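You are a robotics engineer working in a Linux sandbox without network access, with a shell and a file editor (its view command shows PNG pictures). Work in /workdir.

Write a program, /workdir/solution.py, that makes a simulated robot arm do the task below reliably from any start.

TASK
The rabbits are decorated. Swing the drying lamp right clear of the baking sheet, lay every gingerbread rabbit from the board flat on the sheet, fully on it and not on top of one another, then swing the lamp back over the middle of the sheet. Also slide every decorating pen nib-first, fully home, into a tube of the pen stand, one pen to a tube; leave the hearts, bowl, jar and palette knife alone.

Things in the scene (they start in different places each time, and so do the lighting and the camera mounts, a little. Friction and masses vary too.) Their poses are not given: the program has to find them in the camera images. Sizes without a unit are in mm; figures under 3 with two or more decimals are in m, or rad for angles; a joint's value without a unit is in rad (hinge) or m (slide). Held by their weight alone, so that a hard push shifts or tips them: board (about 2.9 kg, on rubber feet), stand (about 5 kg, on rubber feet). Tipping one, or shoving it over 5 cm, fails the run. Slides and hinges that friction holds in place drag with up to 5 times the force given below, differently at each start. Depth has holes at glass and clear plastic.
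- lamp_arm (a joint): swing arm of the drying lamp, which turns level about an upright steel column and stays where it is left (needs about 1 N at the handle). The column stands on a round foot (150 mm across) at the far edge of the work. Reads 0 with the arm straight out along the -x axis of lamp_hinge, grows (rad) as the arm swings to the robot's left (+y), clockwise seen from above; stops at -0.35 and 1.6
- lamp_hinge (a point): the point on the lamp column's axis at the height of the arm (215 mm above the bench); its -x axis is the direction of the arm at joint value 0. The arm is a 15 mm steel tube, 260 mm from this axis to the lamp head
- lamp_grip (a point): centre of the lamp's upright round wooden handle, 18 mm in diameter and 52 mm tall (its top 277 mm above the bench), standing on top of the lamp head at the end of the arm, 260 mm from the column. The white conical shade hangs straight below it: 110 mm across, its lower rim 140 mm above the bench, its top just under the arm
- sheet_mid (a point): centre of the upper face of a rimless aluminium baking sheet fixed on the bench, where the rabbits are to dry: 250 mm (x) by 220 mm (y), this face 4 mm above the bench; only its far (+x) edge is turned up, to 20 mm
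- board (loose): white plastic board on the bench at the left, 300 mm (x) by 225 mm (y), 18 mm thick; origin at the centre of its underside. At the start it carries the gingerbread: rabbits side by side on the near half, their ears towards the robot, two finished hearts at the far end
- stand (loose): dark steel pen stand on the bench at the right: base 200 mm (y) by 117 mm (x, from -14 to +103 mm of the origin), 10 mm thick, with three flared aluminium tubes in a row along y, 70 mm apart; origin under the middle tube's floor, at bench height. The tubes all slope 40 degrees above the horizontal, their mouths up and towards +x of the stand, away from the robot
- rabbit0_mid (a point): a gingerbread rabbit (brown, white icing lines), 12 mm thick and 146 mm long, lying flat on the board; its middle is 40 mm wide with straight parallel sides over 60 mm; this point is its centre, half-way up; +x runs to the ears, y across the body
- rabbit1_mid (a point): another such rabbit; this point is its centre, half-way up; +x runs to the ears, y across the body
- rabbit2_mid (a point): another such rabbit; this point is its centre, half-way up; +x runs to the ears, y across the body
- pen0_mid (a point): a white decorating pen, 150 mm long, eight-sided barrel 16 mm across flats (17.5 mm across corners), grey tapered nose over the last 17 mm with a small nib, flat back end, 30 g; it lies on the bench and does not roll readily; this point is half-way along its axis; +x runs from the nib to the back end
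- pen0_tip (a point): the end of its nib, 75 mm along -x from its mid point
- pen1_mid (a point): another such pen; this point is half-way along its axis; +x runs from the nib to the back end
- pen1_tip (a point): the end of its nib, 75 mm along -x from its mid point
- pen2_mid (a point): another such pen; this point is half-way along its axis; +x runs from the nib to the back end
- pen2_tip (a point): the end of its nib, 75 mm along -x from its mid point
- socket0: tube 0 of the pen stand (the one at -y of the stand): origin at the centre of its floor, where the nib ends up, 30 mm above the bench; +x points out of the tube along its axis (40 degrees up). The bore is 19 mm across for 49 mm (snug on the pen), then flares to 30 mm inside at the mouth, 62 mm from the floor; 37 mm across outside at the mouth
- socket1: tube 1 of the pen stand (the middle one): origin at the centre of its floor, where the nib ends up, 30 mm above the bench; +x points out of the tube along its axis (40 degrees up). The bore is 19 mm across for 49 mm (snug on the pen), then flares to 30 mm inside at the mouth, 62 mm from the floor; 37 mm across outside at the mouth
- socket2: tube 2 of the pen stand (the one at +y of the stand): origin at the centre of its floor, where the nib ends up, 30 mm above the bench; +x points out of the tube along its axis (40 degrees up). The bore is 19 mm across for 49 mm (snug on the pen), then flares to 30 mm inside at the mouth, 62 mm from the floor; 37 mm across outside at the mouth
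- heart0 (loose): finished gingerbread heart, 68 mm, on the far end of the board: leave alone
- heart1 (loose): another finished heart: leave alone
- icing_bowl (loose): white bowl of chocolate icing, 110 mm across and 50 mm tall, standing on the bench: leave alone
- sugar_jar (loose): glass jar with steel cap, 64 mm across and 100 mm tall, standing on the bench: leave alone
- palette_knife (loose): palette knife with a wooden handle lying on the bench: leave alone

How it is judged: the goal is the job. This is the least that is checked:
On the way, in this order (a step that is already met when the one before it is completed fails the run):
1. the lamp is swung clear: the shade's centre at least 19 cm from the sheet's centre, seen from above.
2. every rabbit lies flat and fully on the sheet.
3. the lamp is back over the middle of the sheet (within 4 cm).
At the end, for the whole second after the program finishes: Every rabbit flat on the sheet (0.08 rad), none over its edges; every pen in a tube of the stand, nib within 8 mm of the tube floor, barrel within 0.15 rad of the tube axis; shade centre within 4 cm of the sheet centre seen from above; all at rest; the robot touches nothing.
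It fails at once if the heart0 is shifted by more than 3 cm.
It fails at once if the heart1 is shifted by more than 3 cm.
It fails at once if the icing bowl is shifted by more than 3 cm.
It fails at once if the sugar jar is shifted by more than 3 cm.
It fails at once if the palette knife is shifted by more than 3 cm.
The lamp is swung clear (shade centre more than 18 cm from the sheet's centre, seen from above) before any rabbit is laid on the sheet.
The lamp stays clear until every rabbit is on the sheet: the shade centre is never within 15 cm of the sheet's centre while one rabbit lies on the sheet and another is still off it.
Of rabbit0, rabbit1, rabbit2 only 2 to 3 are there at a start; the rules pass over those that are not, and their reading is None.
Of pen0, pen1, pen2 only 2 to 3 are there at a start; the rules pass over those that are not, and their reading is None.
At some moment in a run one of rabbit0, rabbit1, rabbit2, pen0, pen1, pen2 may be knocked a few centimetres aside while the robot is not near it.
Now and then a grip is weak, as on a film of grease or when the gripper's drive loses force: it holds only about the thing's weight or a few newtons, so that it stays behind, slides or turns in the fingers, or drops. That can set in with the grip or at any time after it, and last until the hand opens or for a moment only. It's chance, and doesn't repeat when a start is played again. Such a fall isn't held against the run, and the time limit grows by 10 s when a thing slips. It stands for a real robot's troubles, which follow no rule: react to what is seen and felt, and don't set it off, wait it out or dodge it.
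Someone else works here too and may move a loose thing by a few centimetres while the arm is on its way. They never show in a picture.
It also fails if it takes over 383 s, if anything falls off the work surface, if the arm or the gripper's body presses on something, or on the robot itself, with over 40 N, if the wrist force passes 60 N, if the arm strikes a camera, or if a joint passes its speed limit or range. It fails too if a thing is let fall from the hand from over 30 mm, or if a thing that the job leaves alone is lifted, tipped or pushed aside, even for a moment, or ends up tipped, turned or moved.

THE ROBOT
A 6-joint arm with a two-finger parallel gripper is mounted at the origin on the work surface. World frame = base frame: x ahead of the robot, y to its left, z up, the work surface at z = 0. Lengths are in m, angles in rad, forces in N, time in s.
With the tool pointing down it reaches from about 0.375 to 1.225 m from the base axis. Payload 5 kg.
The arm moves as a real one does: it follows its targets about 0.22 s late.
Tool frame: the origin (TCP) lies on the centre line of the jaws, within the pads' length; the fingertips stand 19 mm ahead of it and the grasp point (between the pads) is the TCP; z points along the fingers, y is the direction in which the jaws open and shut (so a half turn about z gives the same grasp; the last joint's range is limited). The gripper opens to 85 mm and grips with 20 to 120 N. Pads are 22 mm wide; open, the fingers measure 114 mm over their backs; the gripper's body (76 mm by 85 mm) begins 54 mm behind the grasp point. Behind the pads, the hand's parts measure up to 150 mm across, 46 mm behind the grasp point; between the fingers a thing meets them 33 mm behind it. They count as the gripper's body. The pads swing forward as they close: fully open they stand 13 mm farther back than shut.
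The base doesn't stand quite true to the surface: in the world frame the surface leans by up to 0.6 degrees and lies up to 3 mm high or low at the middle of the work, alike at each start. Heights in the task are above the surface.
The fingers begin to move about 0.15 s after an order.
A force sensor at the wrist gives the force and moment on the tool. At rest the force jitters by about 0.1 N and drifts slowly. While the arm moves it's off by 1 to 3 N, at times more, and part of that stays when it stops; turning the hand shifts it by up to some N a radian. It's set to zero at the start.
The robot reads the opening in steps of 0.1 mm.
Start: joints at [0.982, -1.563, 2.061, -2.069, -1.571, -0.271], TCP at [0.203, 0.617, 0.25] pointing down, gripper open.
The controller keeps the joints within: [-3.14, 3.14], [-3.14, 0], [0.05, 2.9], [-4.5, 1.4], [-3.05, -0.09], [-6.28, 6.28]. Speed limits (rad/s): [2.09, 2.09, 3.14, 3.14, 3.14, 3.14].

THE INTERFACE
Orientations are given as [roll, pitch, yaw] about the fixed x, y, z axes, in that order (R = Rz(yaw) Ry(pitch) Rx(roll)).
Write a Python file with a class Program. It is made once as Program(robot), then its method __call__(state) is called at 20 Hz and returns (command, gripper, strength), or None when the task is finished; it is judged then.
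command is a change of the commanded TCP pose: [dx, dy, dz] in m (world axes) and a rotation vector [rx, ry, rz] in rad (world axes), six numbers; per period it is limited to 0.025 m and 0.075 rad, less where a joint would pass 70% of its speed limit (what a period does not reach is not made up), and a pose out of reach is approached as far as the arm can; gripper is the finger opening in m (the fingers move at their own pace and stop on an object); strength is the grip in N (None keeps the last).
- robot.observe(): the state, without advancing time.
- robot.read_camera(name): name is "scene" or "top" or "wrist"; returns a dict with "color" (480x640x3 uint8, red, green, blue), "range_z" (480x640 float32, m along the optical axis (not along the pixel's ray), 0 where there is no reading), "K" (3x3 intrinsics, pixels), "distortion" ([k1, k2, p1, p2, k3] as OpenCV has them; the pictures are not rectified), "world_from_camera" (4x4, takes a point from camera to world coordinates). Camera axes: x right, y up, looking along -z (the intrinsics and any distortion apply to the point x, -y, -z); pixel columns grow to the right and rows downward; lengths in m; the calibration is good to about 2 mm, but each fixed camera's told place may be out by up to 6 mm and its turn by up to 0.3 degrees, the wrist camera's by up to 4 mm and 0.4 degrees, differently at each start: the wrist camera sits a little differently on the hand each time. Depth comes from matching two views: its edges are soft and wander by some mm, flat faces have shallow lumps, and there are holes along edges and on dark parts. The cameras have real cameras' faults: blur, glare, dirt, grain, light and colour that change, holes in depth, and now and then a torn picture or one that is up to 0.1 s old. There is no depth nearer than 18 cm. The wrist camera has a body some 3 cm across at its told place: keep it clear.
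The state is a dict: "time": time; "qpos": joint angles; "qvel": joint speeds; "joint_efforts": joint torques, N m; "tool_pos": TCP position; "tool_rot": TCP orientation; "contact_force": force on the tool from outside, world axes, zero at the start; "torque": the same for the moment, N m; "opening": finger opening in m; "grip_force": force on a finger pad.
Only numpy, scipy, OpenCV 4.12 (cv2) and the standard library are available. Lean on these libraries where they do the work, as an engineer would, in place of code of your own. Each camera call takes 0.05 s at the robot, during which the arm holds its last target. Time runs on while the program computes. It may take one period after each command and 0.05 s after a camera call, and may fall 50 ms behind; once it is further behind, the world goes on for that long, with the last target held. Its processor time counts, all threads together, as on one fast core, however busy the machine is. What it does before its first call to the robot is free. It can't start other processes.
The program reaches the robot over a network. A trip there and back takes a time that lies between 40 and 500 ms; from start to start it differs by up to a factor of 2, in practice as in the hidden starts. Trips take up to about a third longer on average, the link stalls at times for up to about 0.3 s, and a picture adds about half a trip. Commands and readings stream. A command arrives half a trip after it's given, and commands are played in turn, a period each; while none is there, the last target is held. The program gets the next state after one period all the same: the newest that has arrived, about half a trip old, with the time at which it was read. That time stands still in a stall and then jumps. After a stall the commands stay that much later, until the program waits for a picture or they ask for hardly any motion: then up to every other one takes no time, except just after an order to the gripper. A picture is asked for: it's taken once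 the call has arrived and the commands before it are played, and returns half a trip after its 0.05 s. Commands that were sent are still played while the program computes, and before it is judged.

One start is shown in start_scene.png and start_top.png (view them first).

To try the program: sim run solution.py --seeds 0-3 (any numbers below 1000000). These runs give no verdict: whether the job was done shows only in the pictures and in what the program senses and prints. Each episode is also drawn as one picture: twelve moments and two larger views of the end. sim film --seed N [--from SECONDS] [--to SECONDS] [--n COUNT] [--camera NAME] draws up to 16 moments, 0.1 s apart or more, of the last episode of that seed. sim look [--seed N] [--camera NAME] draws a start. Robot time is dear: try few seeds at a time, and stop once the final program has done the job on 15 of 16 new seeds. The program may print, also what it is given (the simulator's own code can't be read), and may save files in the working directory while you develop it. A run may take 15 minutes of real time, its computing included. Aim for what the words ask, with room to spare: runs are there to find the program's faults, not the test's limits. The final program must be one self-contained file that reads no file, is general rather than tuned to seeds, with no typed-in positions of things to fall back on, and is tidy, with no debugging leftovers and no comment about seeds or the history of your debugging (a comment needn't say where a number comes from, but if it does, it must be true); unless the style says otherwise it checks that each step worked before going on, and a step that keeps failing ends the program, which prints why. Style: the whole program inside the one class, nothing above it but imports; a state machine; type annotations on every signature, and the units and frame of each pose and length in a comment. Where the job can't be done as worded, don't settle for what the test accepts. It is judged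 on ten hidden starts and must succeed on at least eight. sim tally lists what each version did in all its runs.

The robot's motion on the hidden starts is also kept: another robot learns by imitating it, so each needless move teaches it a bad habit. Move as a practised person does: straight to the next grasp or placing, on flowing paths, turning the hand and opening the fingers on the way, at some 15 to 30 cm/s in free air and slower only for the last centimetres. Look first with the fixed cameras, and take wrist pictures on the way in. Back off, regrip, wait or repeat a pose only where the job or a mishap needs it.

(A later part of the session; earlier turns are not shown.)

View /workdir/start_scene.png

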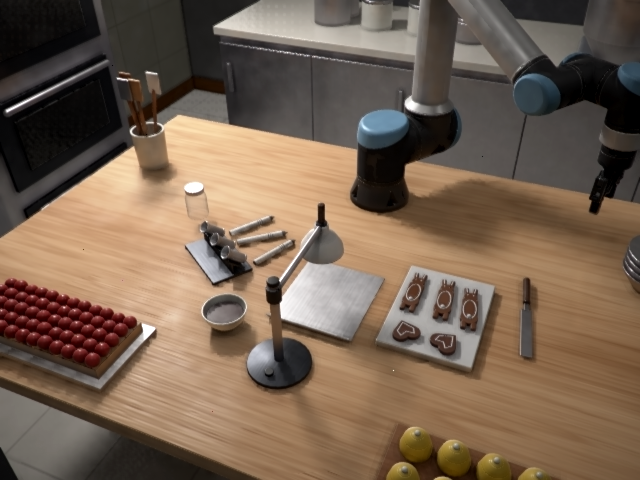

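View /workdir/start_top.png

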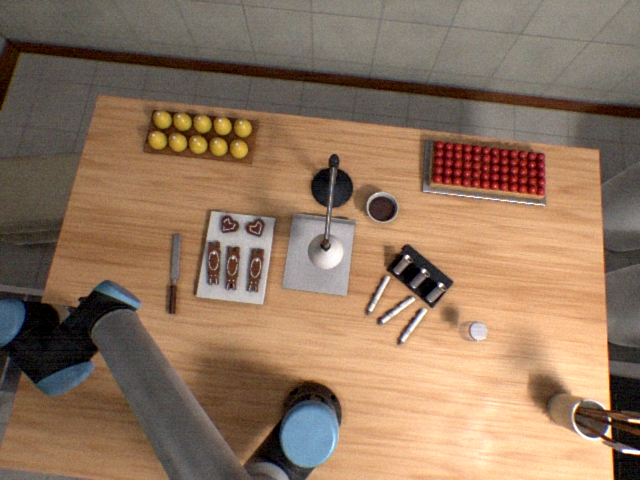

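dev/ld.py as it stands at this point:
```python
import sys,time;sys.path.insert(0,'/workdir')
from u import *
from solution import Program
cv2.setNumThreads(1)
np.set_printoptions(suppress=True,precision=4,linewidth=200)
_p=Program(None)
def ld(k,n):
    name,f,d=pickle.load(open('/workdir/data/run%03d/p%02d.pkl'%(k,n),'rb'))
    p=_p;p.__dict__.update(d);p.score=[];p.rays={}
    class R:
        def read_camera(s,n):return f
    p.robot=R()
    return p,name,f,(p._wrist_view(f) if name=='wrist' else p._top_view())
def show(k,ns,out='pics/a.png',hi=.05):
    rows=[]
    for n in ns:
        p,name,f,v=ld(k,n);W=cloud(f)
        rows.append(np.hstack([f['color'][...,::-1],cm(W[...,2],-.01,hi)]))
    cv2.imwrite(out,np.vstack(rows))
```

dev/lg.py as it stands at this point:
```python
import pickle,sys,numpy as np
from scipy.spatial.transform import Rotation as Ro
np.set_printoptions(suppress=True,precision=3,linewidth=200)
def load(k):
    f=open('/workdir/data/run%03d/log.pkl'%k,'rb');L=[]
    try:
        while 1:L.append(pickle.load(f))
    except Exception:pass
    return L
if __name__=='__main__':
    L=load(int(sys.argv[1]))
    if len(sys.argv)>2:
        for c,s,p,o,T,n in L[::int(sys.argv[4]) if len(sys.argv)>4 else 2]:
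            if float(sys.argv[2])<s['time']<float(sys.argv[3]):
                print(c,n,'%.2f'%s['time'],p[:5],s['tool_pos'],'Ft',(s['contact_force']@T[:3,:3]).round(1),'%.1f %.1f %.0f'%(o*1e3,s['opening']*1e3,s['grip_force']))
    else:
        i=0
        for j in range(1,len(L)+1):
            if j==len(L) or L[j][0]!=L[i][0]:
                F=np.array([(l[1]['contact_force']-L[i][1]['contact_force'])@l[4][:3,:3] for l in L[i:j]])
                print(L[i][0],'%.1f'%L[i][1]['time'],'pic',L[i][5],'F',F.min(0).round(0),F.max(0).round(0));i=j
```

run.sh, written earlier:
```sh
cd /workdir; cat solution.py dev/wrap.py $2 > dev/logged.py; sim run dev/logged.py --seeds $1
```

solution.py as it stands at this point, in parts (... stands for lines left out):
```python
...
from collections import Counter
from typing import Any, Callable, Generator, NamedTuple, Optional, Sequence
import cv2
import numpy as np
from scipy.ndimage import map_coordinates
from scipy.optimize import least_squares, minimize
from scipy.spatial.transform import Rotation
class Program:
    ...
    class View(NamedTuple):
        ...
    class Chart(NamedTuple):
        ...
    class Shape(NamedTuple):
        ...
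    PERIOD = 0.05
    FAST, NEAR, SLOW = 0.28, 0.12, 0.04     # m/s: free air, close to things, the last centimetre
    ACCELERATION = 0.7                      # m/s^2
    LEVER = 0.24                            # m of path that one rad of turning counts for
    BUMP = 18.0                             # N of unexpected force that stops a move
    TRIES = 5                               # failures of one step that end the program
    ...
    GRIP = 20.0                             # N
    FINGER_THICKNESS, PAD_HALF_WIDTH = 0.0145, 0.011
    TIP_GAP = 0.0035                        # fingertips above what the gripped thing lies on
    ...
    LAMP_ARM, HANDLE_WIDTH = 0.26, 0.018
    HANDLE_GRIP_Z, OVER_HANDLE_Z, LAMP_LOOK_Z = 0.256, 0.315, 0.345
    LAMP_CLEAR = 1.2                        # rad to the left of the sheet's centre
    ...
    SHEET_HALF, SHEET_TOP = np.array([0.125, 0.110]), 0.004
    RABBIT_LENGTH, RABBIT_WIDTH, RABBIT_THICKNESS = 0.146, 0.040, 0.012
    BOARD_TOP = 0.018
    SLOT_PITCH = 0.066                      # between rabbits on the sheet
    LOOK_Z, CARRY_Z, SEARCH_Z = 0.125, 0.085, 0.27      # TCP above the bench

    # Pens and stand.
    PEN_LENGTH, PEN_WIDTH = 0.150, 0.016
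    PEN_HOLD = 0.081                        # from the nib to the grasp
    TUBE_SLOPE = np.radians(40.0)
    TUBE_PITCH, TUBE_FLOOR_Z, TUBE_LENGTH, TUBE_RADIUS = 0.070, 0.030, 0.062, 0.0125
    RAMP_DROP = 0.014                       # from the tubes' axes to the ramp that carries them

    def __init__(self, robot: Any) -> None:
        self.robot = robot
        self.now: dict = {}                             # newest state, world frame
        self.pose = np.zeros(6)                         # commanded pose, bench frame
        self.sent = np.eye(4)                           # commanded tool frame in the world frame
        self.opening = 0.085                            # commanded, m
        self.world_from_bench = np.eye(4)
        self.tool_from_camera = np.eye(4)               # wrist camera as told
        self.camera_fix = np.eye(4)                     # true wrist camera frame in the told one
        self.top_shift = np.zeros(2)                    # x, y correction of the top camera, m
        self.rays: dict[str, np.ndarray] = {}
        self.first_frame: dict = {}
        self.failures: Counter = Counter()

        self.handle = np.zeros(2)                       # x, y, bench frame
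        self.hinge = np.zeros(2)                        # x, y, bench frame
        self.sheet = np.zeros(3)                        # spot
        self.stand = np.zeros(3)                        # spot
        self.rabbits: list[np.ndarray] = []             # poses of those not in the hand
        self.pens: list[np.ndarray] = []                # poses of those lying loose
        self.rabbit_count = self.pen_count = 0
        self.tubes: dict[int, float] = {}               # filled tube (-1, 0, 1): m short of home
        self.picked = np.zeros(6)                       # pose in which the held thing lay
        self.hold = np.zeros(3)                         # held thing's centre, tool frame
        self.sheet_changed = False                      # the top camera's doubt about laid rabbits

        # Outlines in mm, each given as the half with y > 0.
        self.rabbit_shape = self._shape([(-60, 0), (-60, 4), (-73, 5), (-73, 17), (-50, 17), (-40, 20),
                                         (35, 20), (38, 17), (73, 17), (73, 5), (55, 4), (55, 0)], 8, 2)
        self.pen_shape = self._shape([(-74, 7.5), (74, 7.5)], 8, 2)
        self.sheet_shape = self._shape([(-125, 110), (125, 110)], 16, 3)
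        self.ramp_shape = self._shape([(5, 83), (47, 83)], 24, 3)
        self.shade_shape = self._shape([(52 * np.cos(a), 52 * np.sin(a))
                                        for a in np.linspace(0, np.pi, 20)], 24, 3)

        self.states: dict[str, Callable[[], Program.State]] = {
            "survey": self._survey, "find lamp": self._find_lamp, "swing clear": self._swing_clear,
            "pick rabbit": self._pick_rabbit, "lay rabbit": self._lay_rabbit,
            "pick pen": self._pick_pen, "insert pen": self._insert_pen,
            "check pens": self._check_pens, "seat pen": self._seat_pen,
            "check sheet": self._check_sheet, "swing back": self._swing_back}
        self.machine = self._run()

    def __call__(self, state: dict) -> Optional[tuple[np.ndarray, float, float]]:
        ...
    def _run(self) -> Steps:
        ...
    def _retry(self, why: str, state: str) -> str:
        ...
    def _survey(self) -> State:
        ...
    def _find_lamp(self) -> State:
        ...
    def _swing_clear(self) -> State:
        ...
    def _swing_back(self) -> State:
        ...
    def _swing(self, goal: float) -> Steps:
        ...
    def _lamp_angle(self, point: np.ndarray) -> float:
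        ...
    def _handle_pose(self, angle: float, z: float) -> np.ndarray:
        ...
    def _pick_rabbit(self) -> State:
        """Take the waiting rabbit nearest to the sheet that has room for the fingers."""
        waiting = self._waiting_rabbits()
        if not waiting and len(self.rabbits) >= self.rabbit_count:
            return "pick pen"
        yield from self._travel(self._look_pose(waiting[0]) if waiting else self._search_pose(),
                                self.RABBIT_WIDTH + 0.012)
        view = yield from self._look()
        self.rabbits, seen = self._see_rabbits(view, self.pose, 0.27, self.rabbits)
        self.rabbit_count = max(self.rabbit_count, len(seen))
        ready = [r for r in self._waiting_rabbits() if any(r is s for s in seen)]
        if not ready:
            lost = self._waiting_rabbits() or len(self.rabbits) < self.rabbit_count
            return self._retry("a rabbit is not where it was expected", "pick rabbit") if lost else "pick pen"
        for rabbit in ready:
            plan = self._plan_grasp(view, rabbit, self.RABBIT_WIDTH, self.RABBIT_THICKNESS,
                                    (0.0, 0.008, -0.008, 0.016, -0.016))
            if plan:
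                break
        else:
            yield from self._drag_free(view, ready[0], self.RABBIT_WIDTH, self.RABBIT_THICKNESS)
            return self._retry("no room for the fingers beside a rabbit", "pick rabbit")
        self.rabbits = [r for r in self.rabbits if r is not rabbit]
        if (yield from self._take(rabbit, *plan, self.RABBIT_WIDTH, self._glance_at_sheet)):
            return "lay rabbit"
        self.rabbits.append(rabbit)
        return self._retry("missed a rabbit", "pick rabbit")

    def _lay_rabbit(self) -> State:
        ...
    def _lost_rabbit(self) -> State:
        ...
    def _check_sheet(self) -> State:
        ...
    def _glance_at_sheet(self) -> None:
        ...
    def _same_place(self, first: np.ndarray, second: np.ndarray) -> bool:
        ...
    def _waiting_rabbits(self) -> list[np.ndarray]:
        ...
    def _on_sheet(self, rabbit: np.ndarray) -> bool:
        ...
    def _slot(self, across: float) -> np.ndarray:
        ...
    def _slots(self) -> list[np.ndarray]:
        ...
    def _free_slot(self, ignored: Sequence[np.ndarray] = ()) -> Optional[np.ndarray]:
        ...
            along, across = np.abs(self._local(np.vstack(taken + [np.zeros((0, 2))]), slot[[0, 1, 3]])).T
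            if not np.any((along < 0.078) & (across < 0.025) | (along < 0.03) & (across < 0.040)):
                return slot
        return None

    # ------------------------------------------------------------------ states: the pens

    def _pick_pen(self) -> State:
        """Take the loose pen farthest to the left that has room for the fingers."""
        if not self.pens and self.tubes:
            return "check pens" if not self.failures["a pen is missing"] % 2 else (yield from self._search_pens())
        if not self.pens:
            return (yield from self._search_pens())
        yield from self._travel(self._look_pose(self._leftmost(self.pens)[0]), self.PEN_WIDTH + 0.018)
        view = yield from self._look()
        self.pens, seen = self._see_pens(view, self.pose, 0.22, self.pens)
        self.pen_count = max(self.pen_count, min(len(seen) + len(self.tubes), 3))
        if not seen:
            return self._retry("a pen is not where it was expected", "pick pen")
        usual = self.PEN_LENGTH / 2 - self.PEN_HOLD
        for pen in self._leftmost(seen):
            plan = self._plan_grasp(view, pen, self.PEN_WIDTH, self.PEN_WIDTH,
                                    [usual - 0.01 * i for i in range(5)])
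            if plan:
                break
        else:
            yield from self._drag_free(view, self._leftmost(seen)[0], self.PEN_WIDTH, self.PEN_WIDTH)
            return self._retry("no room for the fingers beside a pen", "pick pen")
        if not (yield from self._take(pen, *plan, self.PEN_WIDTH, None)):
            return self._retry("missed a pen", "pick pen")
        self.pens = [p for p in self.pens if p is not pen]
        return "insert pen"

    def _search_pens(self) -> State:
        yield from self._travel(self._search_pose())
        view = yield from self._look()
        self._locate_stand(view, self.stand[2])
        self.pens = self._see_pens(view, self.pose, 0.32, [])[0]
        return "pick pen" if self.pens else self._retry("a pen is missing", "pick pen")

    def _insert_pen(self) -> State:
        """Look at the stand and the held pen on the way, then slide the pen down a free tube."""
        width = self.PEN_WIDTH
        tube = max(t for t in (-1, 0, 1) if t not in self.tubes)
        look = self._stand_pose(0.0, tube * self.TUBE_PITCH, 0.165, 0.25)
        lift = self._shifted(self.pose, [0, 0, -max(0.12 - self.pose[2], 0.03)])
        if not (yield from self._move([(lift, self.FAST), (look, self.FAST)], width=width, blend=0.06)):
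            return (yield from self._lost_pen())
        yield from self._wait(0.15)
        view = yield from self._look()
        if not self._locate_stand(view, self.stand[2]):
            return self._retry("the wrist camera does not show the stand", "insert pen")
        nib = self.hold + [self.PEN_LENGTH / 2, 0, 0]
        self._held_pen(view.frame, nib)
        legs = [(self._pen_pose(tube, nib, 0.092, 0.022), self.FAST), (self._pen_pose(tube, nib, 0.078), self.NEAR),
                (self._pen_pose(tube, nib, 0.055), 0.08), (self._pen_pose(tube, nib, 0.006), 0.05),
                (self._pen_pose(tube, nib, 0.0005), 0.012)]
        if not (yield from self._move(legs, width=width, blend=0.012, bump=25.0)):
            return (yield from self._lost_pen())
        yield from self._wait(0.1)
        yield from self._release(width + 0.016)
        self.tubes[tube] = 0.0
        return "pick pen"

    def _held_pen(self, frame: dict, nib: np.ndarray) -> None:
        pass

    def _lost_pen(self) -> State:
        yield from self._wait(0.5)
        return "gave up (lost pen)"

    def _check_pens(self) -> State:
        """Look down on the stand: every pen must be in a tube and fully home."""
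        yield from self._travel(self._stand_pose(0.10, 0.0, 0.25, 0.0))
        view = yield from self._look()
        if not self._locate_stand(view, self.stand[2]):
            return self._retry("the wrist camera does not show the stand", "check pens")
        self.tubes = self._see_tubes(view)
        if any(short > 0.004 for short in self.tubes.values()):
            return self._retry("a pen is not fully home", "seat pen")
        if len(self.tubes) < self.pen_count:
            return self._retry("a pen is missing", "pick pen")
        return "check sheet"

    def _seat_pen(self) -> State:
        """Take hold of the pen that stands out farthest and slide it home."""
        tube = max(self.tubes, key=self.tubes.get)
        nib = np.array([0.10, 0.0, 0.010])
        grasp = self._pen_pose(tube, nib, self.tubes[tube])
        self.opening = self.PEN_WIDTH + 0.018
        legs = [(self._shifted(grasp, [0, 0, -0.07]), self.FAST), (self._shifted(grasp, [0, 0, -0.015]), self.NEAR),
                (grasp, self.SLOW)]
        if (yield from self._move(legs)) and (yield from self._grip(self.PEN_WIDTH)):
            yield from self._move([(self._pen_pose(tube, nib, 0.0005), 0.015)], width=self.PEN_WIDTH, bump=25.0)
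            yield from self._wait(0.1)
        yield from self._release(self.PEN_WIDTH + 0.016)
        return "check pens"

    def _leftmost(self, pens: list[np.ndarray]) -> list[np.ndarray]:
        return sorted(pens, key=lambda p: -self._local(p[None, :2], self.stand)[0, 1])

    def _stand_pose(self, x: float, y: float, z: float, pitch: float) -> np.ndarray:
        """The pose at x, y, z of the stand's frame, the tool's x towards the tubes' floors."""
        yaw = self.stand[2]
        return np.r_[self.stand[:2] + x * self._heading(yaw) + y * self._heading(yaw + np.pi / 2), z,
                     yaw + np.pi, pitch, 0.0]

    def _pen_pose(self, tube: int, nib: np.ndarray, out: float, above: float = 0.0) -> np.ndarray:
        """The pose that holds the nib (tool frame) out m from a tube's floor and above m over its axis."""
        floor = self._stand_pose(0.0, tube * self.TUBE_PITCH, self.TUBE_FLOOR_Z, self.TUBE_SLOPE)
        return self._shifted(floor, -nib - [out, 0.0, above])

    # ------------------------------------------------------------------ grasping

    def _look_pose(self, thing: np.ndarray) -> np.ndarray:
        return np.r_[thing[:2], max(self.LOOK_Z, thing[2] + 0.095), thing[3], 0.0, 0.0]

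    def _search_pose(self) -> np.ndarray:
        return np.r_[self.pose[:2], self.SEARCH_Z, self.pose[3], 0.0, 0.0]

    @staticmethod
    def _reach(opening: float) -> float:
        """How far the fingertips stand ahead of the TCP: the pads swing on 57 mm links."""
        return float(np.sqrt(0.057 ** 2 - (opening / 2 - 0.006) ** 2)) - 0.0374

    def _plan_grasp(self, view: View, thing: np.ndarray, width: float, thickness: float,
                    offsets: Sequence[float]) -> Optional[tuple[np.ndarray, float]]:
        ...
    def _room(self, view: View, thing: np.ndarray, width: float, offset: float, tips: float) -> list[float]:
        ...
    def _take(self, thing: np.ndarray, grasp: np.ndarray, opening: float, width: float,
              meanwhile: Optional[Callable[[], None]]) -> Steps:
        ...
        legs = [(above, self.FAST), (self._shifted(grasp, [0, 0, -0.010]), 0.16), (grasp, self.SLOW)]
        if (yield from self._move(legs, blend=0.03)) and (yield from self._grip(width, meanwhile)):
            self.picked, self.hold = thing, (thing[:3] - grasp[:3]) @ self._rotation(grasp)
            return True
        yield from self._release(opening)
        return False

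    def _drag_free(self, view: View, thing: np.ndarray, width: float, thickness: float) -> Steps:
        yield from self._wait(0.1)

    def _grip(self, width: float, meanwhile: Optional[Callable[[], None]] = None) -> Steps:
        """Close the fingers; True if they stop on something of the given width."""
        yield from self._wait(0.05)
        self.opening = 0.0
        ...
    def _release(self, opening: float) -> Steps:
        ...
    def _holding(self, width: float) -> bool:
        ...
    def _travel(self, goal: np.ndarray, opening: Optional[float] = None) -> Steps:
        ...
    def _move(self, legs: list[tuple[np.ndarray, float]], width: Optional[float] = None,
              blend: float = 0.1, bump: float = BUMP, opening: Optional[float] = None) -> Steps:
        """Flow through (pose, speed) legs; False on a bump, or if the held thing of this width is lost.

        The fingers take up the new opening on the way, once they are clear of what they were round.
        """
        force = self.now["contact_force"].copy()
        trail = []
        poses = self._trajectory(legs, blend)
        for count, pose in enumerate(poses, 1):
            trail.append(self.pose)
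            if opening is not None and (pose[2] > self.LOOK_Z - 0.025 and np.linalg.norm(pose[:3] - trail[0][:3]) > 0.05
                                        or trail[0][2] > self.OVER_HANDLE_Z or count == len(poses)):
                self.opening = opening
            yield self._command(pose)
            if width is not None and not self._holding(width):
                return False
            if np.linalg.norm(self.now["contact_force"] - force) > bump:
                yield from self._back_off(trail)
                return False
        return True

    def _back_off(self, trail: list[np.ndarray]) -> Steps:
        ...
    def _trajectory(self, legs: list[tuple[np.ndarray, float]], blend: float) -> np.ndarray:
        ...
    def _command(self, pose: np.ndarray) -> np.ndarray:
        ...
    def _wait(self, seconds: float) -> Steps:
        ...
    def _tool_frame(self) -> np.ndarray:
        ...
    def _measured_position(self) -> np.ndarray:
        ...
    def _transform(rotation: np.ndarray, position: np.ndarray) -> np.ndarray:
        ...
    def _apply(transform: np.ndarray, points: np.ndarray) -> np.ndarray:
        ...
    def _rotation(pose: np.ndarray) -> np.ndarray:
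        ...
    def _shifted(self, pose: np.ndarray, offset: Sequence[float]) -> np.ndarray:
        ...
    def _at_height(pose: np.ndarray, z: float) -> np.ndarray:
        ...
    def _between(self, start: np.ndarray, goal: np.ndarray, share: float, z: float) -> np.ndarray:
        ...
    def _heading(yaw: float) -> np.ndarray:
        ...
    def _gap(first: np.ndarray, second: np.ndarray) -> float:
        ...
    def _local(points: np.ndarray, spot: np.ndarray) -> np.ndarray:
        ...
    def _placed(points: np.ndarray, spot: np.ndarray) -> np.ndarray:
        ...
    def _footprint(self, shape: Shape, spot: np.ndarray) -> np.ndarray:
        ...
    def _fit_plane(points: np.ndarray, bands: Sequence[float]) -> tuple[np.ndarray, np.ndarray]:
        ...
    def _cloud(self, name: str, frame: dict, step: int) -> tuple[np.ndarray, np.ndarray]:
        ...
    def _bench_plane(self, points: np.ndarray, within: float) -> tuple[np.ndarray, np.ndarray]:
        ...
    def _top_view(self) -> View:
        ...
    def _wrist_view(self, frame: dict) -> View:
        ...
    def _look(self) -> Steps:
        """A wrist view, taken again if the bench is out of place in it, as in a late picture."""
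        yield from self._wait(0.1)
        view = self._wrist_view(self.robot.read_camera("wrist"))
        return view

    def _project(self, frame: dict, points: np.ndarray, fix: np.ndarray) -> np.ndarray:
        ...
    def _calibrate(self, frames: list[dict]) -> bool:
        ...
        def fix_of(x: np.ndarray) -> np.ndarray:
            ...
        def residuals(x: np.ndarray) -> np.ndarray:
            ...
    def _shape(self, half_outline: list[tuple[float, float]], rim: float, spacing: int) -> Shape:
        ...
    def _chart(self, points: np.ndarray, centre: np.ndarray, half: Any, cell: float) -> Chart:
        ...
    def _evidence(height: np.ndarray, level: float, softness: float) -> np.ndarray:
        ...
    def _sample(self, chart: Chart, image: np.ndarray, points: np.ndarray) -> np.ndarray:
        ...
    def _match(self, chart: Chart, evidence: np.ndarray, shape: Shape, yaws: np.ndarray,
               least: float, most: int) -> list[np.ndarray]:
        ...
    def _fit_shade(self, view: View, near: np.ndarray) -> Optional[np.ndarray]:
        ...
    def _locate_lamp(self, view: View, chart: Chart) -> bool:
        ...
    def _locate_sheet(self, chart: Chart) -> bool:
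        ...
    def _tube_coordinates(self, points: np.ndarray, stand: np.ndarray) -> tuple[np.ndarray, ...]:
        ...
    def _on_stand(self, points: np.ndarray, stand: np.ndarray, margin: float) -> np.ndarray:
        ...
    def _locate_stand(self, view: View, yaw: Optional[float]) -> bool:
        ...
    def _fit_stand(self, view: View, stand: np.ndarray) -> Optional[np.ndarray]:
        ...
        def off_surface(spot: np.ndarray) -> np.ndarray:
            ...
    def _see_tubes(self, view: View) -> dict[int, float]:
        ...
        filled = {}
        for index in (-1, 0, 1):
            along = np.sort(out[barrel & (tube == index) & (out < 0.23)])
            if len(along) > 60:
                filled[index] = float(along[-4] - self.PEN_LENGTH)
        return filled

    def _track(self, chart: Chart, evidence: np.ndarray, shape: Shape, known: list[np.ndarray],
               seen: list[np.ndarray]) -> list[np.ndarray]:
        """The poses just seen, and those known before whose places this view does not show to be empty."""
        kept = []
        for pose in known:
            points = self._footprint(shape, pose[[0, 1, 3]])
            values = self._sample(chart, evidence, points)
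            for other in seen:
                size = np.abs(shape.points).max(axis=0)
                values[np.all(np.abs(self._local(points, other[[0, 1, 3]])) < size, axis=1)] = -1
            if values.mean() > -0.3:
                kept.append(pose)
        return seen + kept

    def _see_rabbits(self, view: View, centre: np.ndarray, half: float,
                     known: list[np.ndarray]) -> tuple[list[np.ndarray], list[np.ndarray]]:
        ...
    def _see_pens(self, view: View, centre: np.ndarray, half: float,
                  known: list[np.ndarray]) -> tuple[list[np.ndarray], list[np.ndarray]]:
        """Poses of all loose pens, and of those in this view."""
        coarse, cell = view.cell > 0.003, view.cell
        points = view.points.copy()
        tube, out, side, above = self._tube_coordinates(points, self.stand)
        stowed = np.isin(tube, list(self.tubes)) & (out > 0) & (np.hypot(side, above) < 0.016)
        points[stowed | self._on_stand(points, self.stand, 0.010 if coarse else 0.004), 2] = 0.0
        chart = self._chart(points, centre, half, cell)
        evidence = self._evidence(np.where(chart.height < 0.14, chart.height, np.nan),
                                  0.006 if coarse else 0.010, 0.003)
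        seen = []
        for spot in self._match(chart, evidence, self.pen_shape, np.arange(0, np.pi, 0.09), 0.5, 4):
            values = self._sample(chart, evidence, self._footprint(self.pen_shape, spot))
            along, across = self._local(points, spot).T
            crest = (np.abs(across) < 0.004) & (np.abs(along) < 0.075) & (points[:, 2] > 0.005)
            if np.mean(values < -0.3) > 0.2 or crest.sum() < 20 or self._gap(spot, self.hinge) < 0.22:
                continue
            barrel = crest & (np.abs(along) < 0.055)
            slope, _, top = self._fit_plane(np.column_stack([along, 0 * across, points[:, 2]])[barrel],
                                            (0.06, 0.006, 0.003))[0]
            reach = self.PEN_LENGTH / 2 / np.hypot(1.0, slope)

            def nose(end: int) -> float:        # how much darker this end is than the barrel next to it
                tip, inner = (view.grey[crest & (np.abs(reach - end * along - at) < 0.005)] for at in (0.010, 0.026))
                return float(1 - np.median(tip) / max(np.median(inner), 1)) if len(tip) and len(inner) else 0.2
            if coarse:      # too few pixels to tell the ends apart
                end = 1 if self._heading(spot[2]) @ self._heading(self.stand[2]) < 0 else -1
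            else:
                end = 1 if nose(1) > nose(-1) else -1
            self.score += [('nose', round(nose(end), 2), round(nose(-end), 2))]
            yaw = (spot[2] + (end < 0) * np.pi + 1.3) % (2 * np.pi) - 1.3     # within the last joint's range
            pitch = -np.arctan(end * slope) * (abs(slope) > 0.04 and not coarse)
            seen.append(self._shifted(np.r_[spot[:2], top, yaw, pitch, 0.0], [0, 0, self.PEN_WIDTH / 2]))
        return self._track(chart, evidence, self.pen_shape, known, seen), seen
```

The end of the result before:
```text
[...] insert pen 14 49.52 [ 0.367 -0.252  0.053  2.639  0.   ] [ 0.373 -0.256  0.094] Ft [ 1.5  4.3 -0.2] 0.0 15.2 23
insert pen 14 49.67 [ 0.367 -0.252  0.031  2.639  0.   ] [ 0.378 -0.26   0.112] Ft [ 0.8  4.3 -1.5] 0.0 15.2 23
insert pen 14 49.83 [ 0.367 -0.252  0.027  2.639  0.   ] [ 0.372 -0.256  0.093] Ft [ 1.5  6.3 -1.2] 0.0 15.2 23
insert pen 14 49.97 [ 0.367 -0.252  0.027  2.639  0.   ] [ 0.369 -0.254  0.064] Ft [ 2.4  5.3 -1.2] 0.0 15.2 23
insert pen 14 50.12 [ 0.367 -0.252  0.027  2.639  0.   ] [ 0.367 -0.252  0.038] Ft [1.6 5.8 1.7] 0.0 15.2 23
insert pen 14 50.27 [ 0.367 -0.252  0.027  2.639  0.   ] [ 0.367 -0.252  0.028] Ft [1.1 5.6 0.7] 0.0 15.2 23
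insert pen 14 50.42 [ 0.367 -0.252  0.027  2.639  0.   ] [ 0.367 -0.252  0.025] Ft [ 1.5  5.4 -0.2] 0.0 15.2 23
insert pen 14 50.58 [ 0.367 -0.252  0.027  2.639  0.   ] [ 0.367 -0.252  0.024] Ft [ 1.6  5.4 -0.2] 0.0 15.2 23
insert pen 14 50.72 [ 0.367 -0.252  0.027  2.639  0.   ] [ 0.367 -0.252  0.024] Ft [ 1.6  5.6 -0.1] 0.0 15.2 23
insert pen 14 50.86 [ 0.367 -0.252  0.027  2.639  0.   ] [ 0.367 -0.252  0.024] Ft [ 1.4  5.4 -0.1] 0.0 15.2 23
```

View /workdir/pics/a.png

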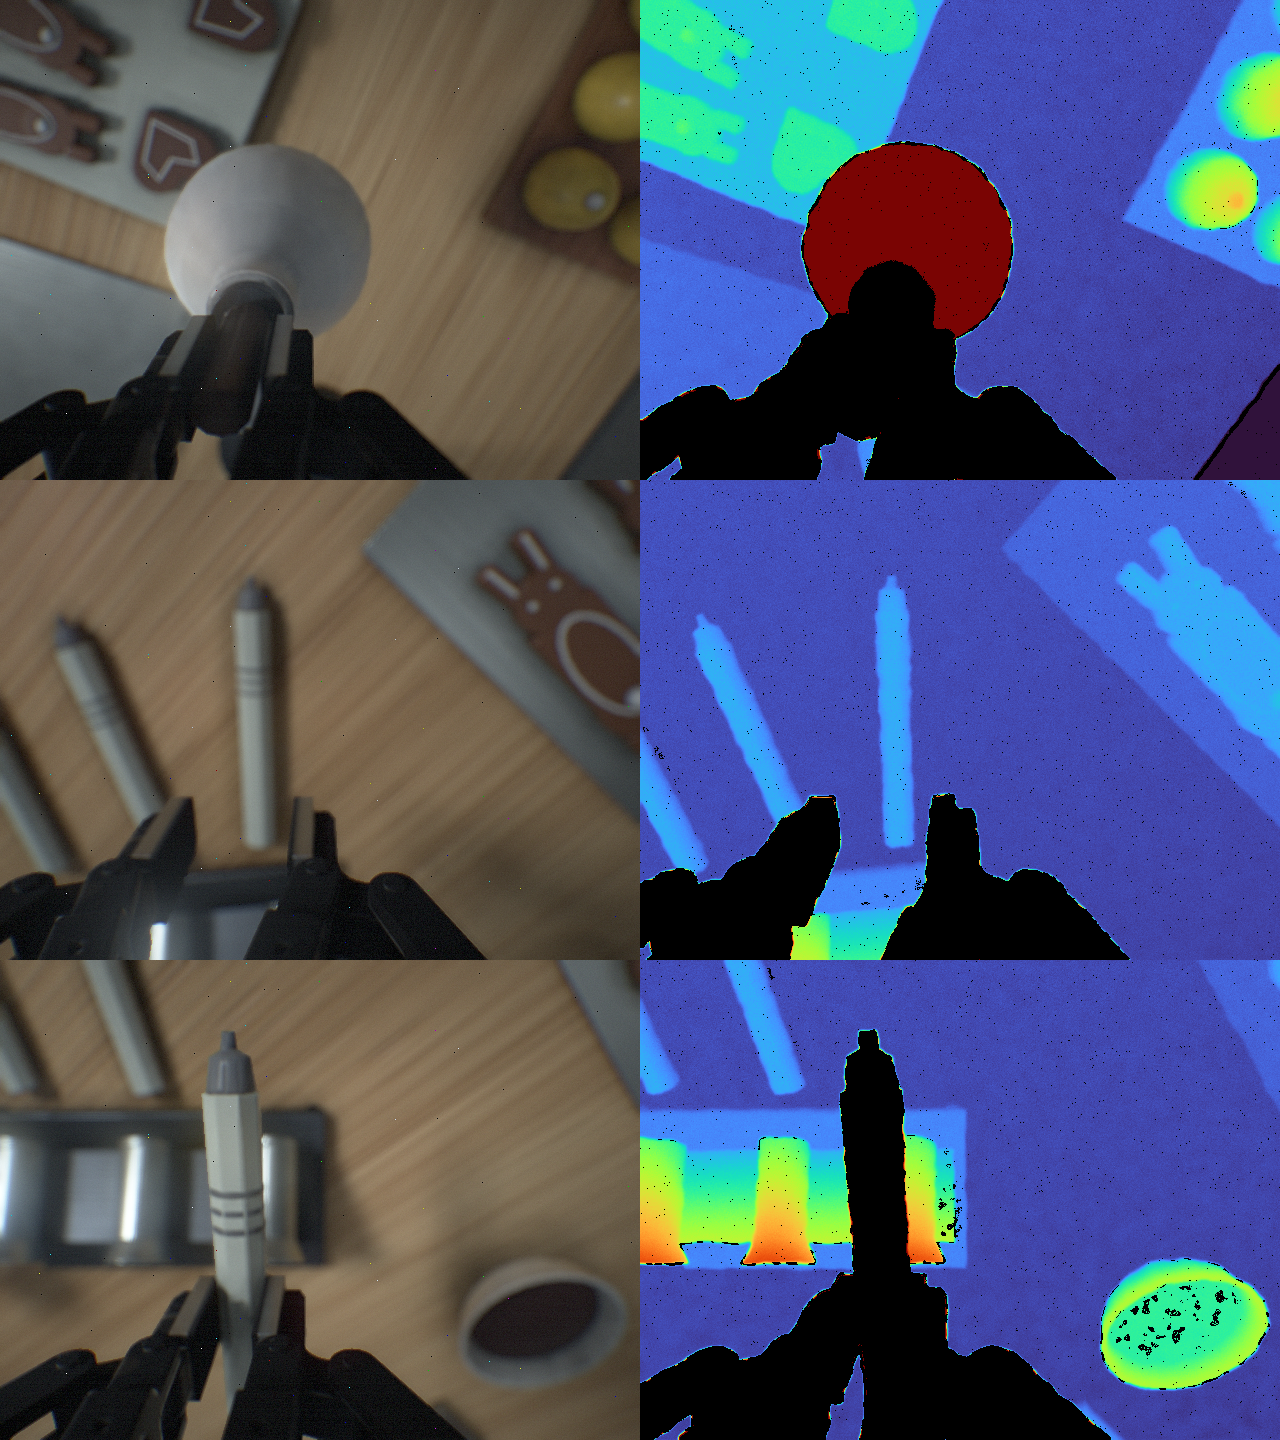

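```bash
cd /workdir; python3 - <<'E'
s=open('solution.py').read()
a=s.index('    def _pick_pen(');b=s.index('    def _seat_pen(')
s=s[:a]+'''    def _pick_pen(self) -> State:
        """Take the next loose pen that has room for the fingers."""
        if not self.pens:
            return "check pens"
        yield from self._travel(self._look_pose(self._pen_order(self.pens)[0]), self.PEN_WIDTH + 0.018)
        view = yield from self._look()
        self.pens, seen = self._see_pens(view, self.pose, 0.22, self.pens)
        self.pen_count = max(self.pen_count, min(len(seen) + len(self.tubes), 3))
        if not seen:
            return self._retry("a pen is not where it was expected", "pick pen")
        usual = self.PEN_LENGTH / 2 - self.PEN_HOLD
        for offsets in (usual - 0.01 * np.arange(5), usual + 0.01 * np.arange(1, 6)):
            plans = ((pen, self._plan_grasp(view, pen, self.PEN_WIDTH, self.PEN_WIDTH, offsets))
                     for pen in self._pen_order(seen))
            pen, plan = next(((pen, plan) for pen, plan in plans if plan), (None, None))
            if plan:
                break
        else:
            yield from self._drag_free(view, self._pen_order(seen)[0], self.pen_shape, self.PEN_WIDTH)
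            return self._retry("no room for the fingers beside a pen", "pick pen")
        if not (yield from self._take(pen, *plan, self.PEN_WIDTH, None)):
            return self._retry("missed a pen", "pick pen")
        self.pens = [p for p in self.pens if p is not pen]
        if self.pen_rest is None or not self._near_stand(pen):
            self.pen_rest = np.r_[pen[:2], self.PEN_WIDTH / 2, pen[3], 0.0, 0.0]
        return "insert pen"

    def _insert_pen(self) -> State:
        """Look at the stand and at the held pen on the way, then slide the pen down a free tube."""
        width = self.PEN_WIDTH
        tube = max(t for t in (-1, 0, 1) if t not in self.tubes)
        look = self._stand_pose(0.0, tube * self.TUBE_PITCH, 0.165, 0.25)
        legs = [(look, self.FAST)]
        if self._near_stand(self.pose) or abs(look[3] - self.pose[3]) > 1.0:
            clear = np.r_[self.pose[:2], 0.2, self.pose[3], 0.0, 0.0]
            legs = [(self._shifted(self.pose, [0, 0, -0.05]), self.NEAR), (clear, self.FAST),
                    (self._between(clear, look, 0.85, clear[2]), self.FAST)] + legs
        elif self.pose[2] < 0.1:
            legs = [(self._at_height(self.pose, 0.12), self.FAST)] + legs
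        if not (yield from self._move(legs, width=width, blend=0.06)):
            return self._pen_mishap(-0.05)
        yield from self._wait(0.1)
        view = yield from self._look()
        if not self._holding(width):
            return self._pen_mishap(-0.05)
        if not self._locate_stand(view, self.stand[2]):
            return self._retry("the wrist camera does not show the stand", "insert pen")
        nib, self.droop = self._see_held_pen(view.frame)
        if nib[0] < self.TUBE_LENGTH + 0.013 or abs(self.droop) > 0.3:
            return self._retry("a pen is held badly", "put pen down")
        self.hold = nib - self.PEN_LENGTH / 2 * np.array([np.cos(self.droop), 0.0, np.sin(self.droop)])
        legs = [(self._pen_pose(tube, nib, out, above), speed) for out, above, speed in (
            (0.092, 0.022, self.FAST), (0.078, 0.0, self.NEAR), (0.055, 0.0, 0.08), (0.006, 0.0, 0.06), (0.0, 0.0, 0.02))]
        if not (yield from self._move(legs, width=width, blend=0.012)):
            if self._holding(width):        # it caught on the tube: draw it out along its own axis
                out = self._tube_coordinates(self._shifted(self.pose, nib)[None, :3], self.stand)[1][0]
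                if out < 0.085:
                    yield from self._move([(self._pen_pose(tube, nib, 0.085), 0.06)], width=width)
            return self._pen_mishap(self.TUBE_LOOKOUT)
        yield from self._wait(0.1)
        yield from self._release(width + 0.016)
        self.tubes[tube] = 0.0
        return "pick pen"

    def _pen_mishap(self, lookout: float) -> str:
        """Where to go on after a move with a pen was cut short."""
        if self._holding(self.PEN_WIDTH):
            return self._retry("a pen bumped into something", "insert pen")
        if np.linalg.norm(self._measured_position() - self.picked[:3]) < 0.07:
            self.pens.append(self.picked)
            return self._retry("a pen slipped from the fingers", "pick pen")
        self.lookout = lookout
        return self._retry("a pen slipped from the fingers", "check pens")

    def _put_pen_down(self) -> State:
        """Lay the pen level on a free piece of bench, to grasp it afresh."""
        rest = self.pen_rest
        level = np.r_[rest[:4], -np.clip(self.droop, -0.5, 0.5), 0.0]
        place = self._shifted(level, -self.hold)
        place[2] = max(place[2] + 0.001, 0.026)
        legs = [(self._at_height(place, 0.17), self.FAST), (self._at_height(place, 0.10), self.NEAR),
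                (self._at_height(place, place[2] + 0.01), 0.06), (place, 0.02)]
        yield from self._move(legs, width=self.PEN_WIDTH, blend=0.03)
        yield from self._wait(0.1)
        if self._holding(self.PEN_WIDTH) and self.pose[2] > 0.11:
            return self._retry("a pen could not be put down", "put pen down")
        yield from self._release(self.PEN_WIDTH + 0.018)
        self.pens.append(rest)
        return "pick pen"

    def _check_pens(self) -> State:
        """Look down on the stand, or beside it, until every pen is accounted for; all must be fully home."""
        yield from self._travel(self._stand_pose(self.lookout, 0.0, 0.25, 0.0), self.PEN_WIDTH + 0.018)
        view = yield from self._look()
        over_tubes, self.lookout = self.lookout == self.TUBE_LOOKOUT, self.TUBE_LOOKOUT
        if over_tubes:
            if not self._locate_stand(view, self.stand[2]):
                return self._retry("the wrist camera does not show the stand", "check pens")
            self.tubes = self._see_tubes(view)
            if any(short > 0.004 for short in self.tubes.values()):
                return self._retry("a pen is not fully home", "seat pen")
            if len(self.tubes) >= self.pen_count and not self.pens:
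                return "check sheet"
        self.pens = self._see_pens(view, self.pose, 0.28, self.pens)[0]
        if len(self.pens) + len(self.tubes) >= self.pen_count:
            return "pick pen"
        if over_tubes:
            self.lookout = (-0.08, 0.24, -0.14)[self.failures["a pen is missing"] % 3]
            return self._retry("a pen is missing", "pick pen" if self.pens and self.failures["a pen is missing"] > 2
                               else "check pens")
        return "check pens"

'''+s[b:]
a=s.index('    def _leftmost(');b=s.index('    def _stand_pose(')
s=s[:a]+'''    def _near_stand(self, pose: np.ndarray) -> bool:
        """Over the stand or beyond its rear edge, rather than on the open bench behind it."""
        return bool(self._local(pose[None, :2], self.stand)[0, 0] > -0.04)

    def _pen_order(self, pens: list[np.ndarray]) -> list[np.ndarray]:
        """Pens that lie in the way at the stand first, then from left to right as the tubes are filled."""
        return sorted(pens, key=lambda p: (not self._near_stand(p), -self._local(p[None, :2], self.stand)[0, 1]))

'''+s[b:]
s=s.replace('''        return self._shifted(floor, -nib - [out, 0.0, above])''','''        goal = self._shifted(floor, [-out, 0.0, -above])
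        goal[4] -= self.droop
        return self._shifted(goal, -nib)''')
s=s.replace('''        nib = np.array([0.10, 0.0, 0.010])
''','''        nib, self.droop = np.array([0.10, 0.0, 0.010]), 0.0
''').replace("[(self._pen_pose(tube, nib, 0.0005), 0.015)], width=self.PEN_WIDTH, bump=25.0)","[(self._pen_pose(tube, nib, 0.0), 0.02)], width=self.PEN_WIDTH)")
s=s.replace('''        self.sheet_changed = False                      #''','''        self.droop = 0.0                                # held pen's turn in the fingers, nib down
        self.pen_rest: Optional[np.ndarray] = None      # pose of a free place for a pen on the bench
        self.lookout = self.TUBE_LOOKOUT
        self.sheet_changed = False                      #''')
s=s.replace('''    RAMP_DROP =''','''    TUBE_LOOKOUT = 0.10                     # x in the stand's frame from which stowed pens show whole
    RAMP_DROP =''')
s=s.replace('''"check pens": self._check_pens,''','''"put pen down": self._put_pen_down, "check pens": self._check_pens,''')
s=s.replace('''            if np.linalg.norm(self.now["contact_force"] - force) > bump:''','''            if np.linalg.norm(self.now["contact_force"] - [force, self.free_force], axis=1).min() > bump:''')
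s=s.replace('''        self.opening = 0.085 ''','''        self.free_force = np.zeros(3)                   # wrist force when last in free air, world frame
        self.opening = 0.085 ''')
s=s.replace('''        view = self._wrist_view(self.robot.read_camera("wrist"))
        return view
''','''        view = self._wrist_view(self.robot.read_camera("wrist"))
        self.free_force = self.now["contact_force"].copy()
        return view
''')
s=s.replace("self._drag_free(view, ready[0], self.RABBIT_WIDTH, self.RABBIT_THICKNESS)","self._drag_free(view, ready[0], self.rabbit_shape, self.RABBIT_THICKNESS)")
s=s.replace("thing: np.ndarray, width: float, thickness: float) -> Steps:\n        yield from self._wait(0.1)","thing: np.ndarray, shape: Shape, thickness: float) -> Steps:\n        yield from self._wait(0.1)")
s=s.replace('''    def _track(''','''    def _see_held_pen(self, frame: dict) -> tuple[np.ndarray, float]:
        """The held pen's nib (tool frame) and its droop, from its outline: it is too near to have depth."""
        expected = self.hold + [self.PEN_LENGTH / 2, 0.0, 0.0]
        column, row = self._project(frame, np.array([[0.018, 0.0, self.hold[2]]]), self.camera_fix)[0].astype(int)
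        hole = cv2.morphologyEx((frame["range_z"][:row + 1] == 0).astype(np.uint8), cv2.MORPH_OPEN, np.ones((5, 5)))
        labels = cv2.connectedComponents(hole)[1]
        pen = (labels == labels[row, column]) & (hole > 0)
        pen[:, :column - 70] = pen[:, column + 70:] = False
        rows = np.flatnonzero(pen.any(axis=1))
        if len(rows) < 100:
            return expected * [0, 1, 1], 0.0
        barrel = rows[70:]
        left, right = pen[barrel].argmax(axis=1), pen.shape[1] - 1 - pen[barrel, ::-1].argmax(axis=1)

        def nib_of(x: np.ndarray) -> np.ndarray:    # x: grasp to nib, droop, the axis's z at the grasp
            return np.array([x[0] * np.cos(x[1]), 0.0, x[2] + x[0] * np.sin(x[1])])

        def residuals(x: np.ndarray) -> np.ndarray:
            axis = np.linspace(nib_of(x), [0.0, 0.0, x[2]], 8)
            sides = [self._project(frame, axis + [0.0, y, 0.0], self.camera_fix) for y in (-0.0088, 0.0088)]
            return np.r_[(np.interp(barrel, sides[0][:, 1], sides[0][:, 0]) - left) / 8,
                         (np.interp(barrel, sides[1][:, 1], sides[1][:, 0]) - right) / 8,
                         sides[0][0, 1] - rows[0] - 1, (x[2] - self.hold[2]) / 0.001]
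        x = least_squares(residuals, [expected[0], 0.0, self.hold[2]], x_scale=[1, 10, 1]).x
        print('held', x.round(4), expected.round(4))
        if abs(x[1]) < 0.12:        # within the noise: the pen lies as it was gripped
            x[1:] = 0.0, self.hold[2]
        return nib_of(x), float(x[1])

    def _track(''')
s=s.replace('''            yaw = (spot[2] + (end < 0)''','''            tip = np.sort(end * along[(np.abs(across) < 0.003) & (np.abs(end * along - reach) < 0.02)
                                      & (np.abs(points[:, 2] - slope * along - top + 0.005) < 0.005)])
            if not coarse and len(tip) > 10:        # the outline match makes too little of the thin nose
                self.score += [('tip', round(tip[-2] - reach, 4))]
                shift = end * np.clip(tip[-2] + 0.001 - reach, 0.0, 0.009)
                spot[:2], top = spot[:2] + shift * self._heading(spot[2]), top + slope * shift
            yaw = (spot[2] + (end < 0)''')
open('solution.py','w').write(s)
E
python3 - <<'E'
import sys;sys.path.insert(0,'dev')
from ld import *
for k,n in((1,11),(1,13),(0,11)):
    p,_,f,v=ld(k,n);print(np.array(p._see_pens(v,p.pose,.22,[])[1]),p.score)
p,_,f,v=ld(1,12);print(p.hold,p._see_held_pen(f))
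E
time bash dev/run.sh 1-2; python3 dev/lg.py 2;python3 dev/lg.py 3
```

```text
[[ 0.398  -0.1799  0.0083  2.3395 -0.      0.    ]
 [ 0.3544 -0.2466  0.0081  2.6181 -0.      0.    ]] [np.float64(0.86), np.float64(0.63), ('nose', 0.3, 0.03), ('tip', np.float64(0.0056)), ('nose', 0.38, 0.2), ('tip', np.float64(0.0001))]
[[ 0.3104 -0.2999  0.0083  2.6092  0.      0.    ]
 [ 0.356  -0.2458  0.0083  2.6388 -0.      0.    ]] [np.float64(0.81), np.float64(0.82), ('nose', 0.26, 0.04), ('tip', np.float64(0.0049)), ('nose', 0.26, 0.06), ('tip', np.float64(0.0052))]
[[ 0.3525 -0.2452  0.0083  2.6288 -0.      0.    ]] [np.float64(0.62), ('nose', 0.4, 0.2), ('tip', np.float64(-0.0028))]
held [ 0.0869 -0.0493  0.0148] [0.081  0.     0.0151]
[0.006  0.     0.0151] (array([0.0869, 0.    , 0.0151]), 0.0)
seed 1: ran (53.49 s, 0.41 s of it while the program computed)
  peaks (forces smoothed over 0.04 s; joint_speed as a share of its limit): {'wrist_N': 20.3, 'joint_speed': 0.48}
  printed:
    /workdir/data/run003
    held [ 0.0807 -0.0506  0.015 ] [0.081  0.     0.0151]
    43.6 s: the wrist camera does not show the stand
    45.5 s: the wrist camera does not show the stand
    47.4 s: the wrist camera does not show the stand
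    49.3 s: the wrist camera does not show the stand
    gave up (the wrist camera does not show the stand, 5 times) at 51.9 s
seed 2: ran (57.43 s, 0.44 s of it while the program computed)
  peaks (forces smoothed over 0.04 s; joint_speed as a share of its limit): {'wrist_N': 20.41, 'joint_speed': 0.51}; upsets: ['pen1 knocked at 55.0 s']
  printed:
    /workdir/data/run002
    held [ 0.0823 -0.063   0.0148] [0.081  0.     0.0151]
    41.7 s: the wrist camera does not show the stand
    held [ 0.081  -0.0709  0.015 ] [ 0.081  -0.      0.0151]
    done at 56.0 s
seed 1 drawn, picture: /workdir/pics/film_16_1.png
seed 2 drawn, picture: /workdir/pics/film_16_2.png
2 run
find lamp 0.0 pic 2 F [-2. -2. -2.] [3. 3. 2.]
swing clear 4.2 pic 3 F [-4. -4. -1.] [2. 2. 3.]
pick rabbit 7.7 pic 4 F [ -1.  -0. -16.] [5. 4. 2.]
lay rabbit 12.0 pic 5 F [-5. -1. -2.] [ 0.  4. 18.]
pick rabbit 14.6 pic 5 F [ -2.  -3. -13.] [4. 2. 2.]
lay rabbit 18.6 pic 7 F [-6. -0. -2.] [ 1.  4. 16.]
pick rabbit 21.3 pic 7 F [ -2.  -3. -11.] [2. 2. 2.]
lay rabbit 25.2 pic 9 F [-4. -0. -2.] [ 0.  3. 15.]
pick pen 27.9 pic 9 F [ -3.  -3. -19.] [5. 2. 2.]
insert pen 31.9 pic 10 F [-5. -3. -4.] [ 8.  0. 18.]
pick pen 36.6 pic 11 F [ -2.  -3. -15.] [3. 2. 2.]
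insert pen 40.2 pic 12 F [-6. -4. -3.] [ 9.  1. 19.]
check pens 46.8 pic 14 F [-3. -2. -2.] [2. 1. 2.]
swing back 48.3 pic 16 F [-3. -1. -1.] [4. 5. 4.]
find lamp 0.0 pic 2 F [-4. -2. -4.] [3. 8. 3.]
swing clear 4.7 pic 3 F [-4. -8. -3.] [5. 3. 5.]
pick rabbit 8.7 pic 4 F [ -3.   0. -17.] [ 3. 10.  0.]
lay rabbit 13.4 pic 5 F [-5. -1. -3.] [ 1.  3. 17.]
pick rabbit 16.1 pic 5 F [ -3.  -1. -14.] [2. 3. 2.]
lay rabbit 20.2 pic 7 F [-4. -1. -3.] [ 1.  3. 18.]
pick rabbit 22.9 pic 7 F [ -1.  -3. -12.] [3. 1. 3.]
lay rabbit 27.0 pic 9 F [-6. -1. -2.] [ 1.  3. 16.]
pick pen 29.7 pic 9 F [ -5.  -2. -14.] [1. 2. 2.]
insert pen 33.9 pic 10 F [-4. -3. -4.] [10.  1. 19.]
pick pen 38.6 pic 11 F [ -3.  -2. -14.] [3. 2. 2.]
insert pen 42.2 pic 12 F [-4. -2. -4.] [ 3.  1. 19.]

real	1m51.369s
user	0m0.040s
sys	0m0.005s
```

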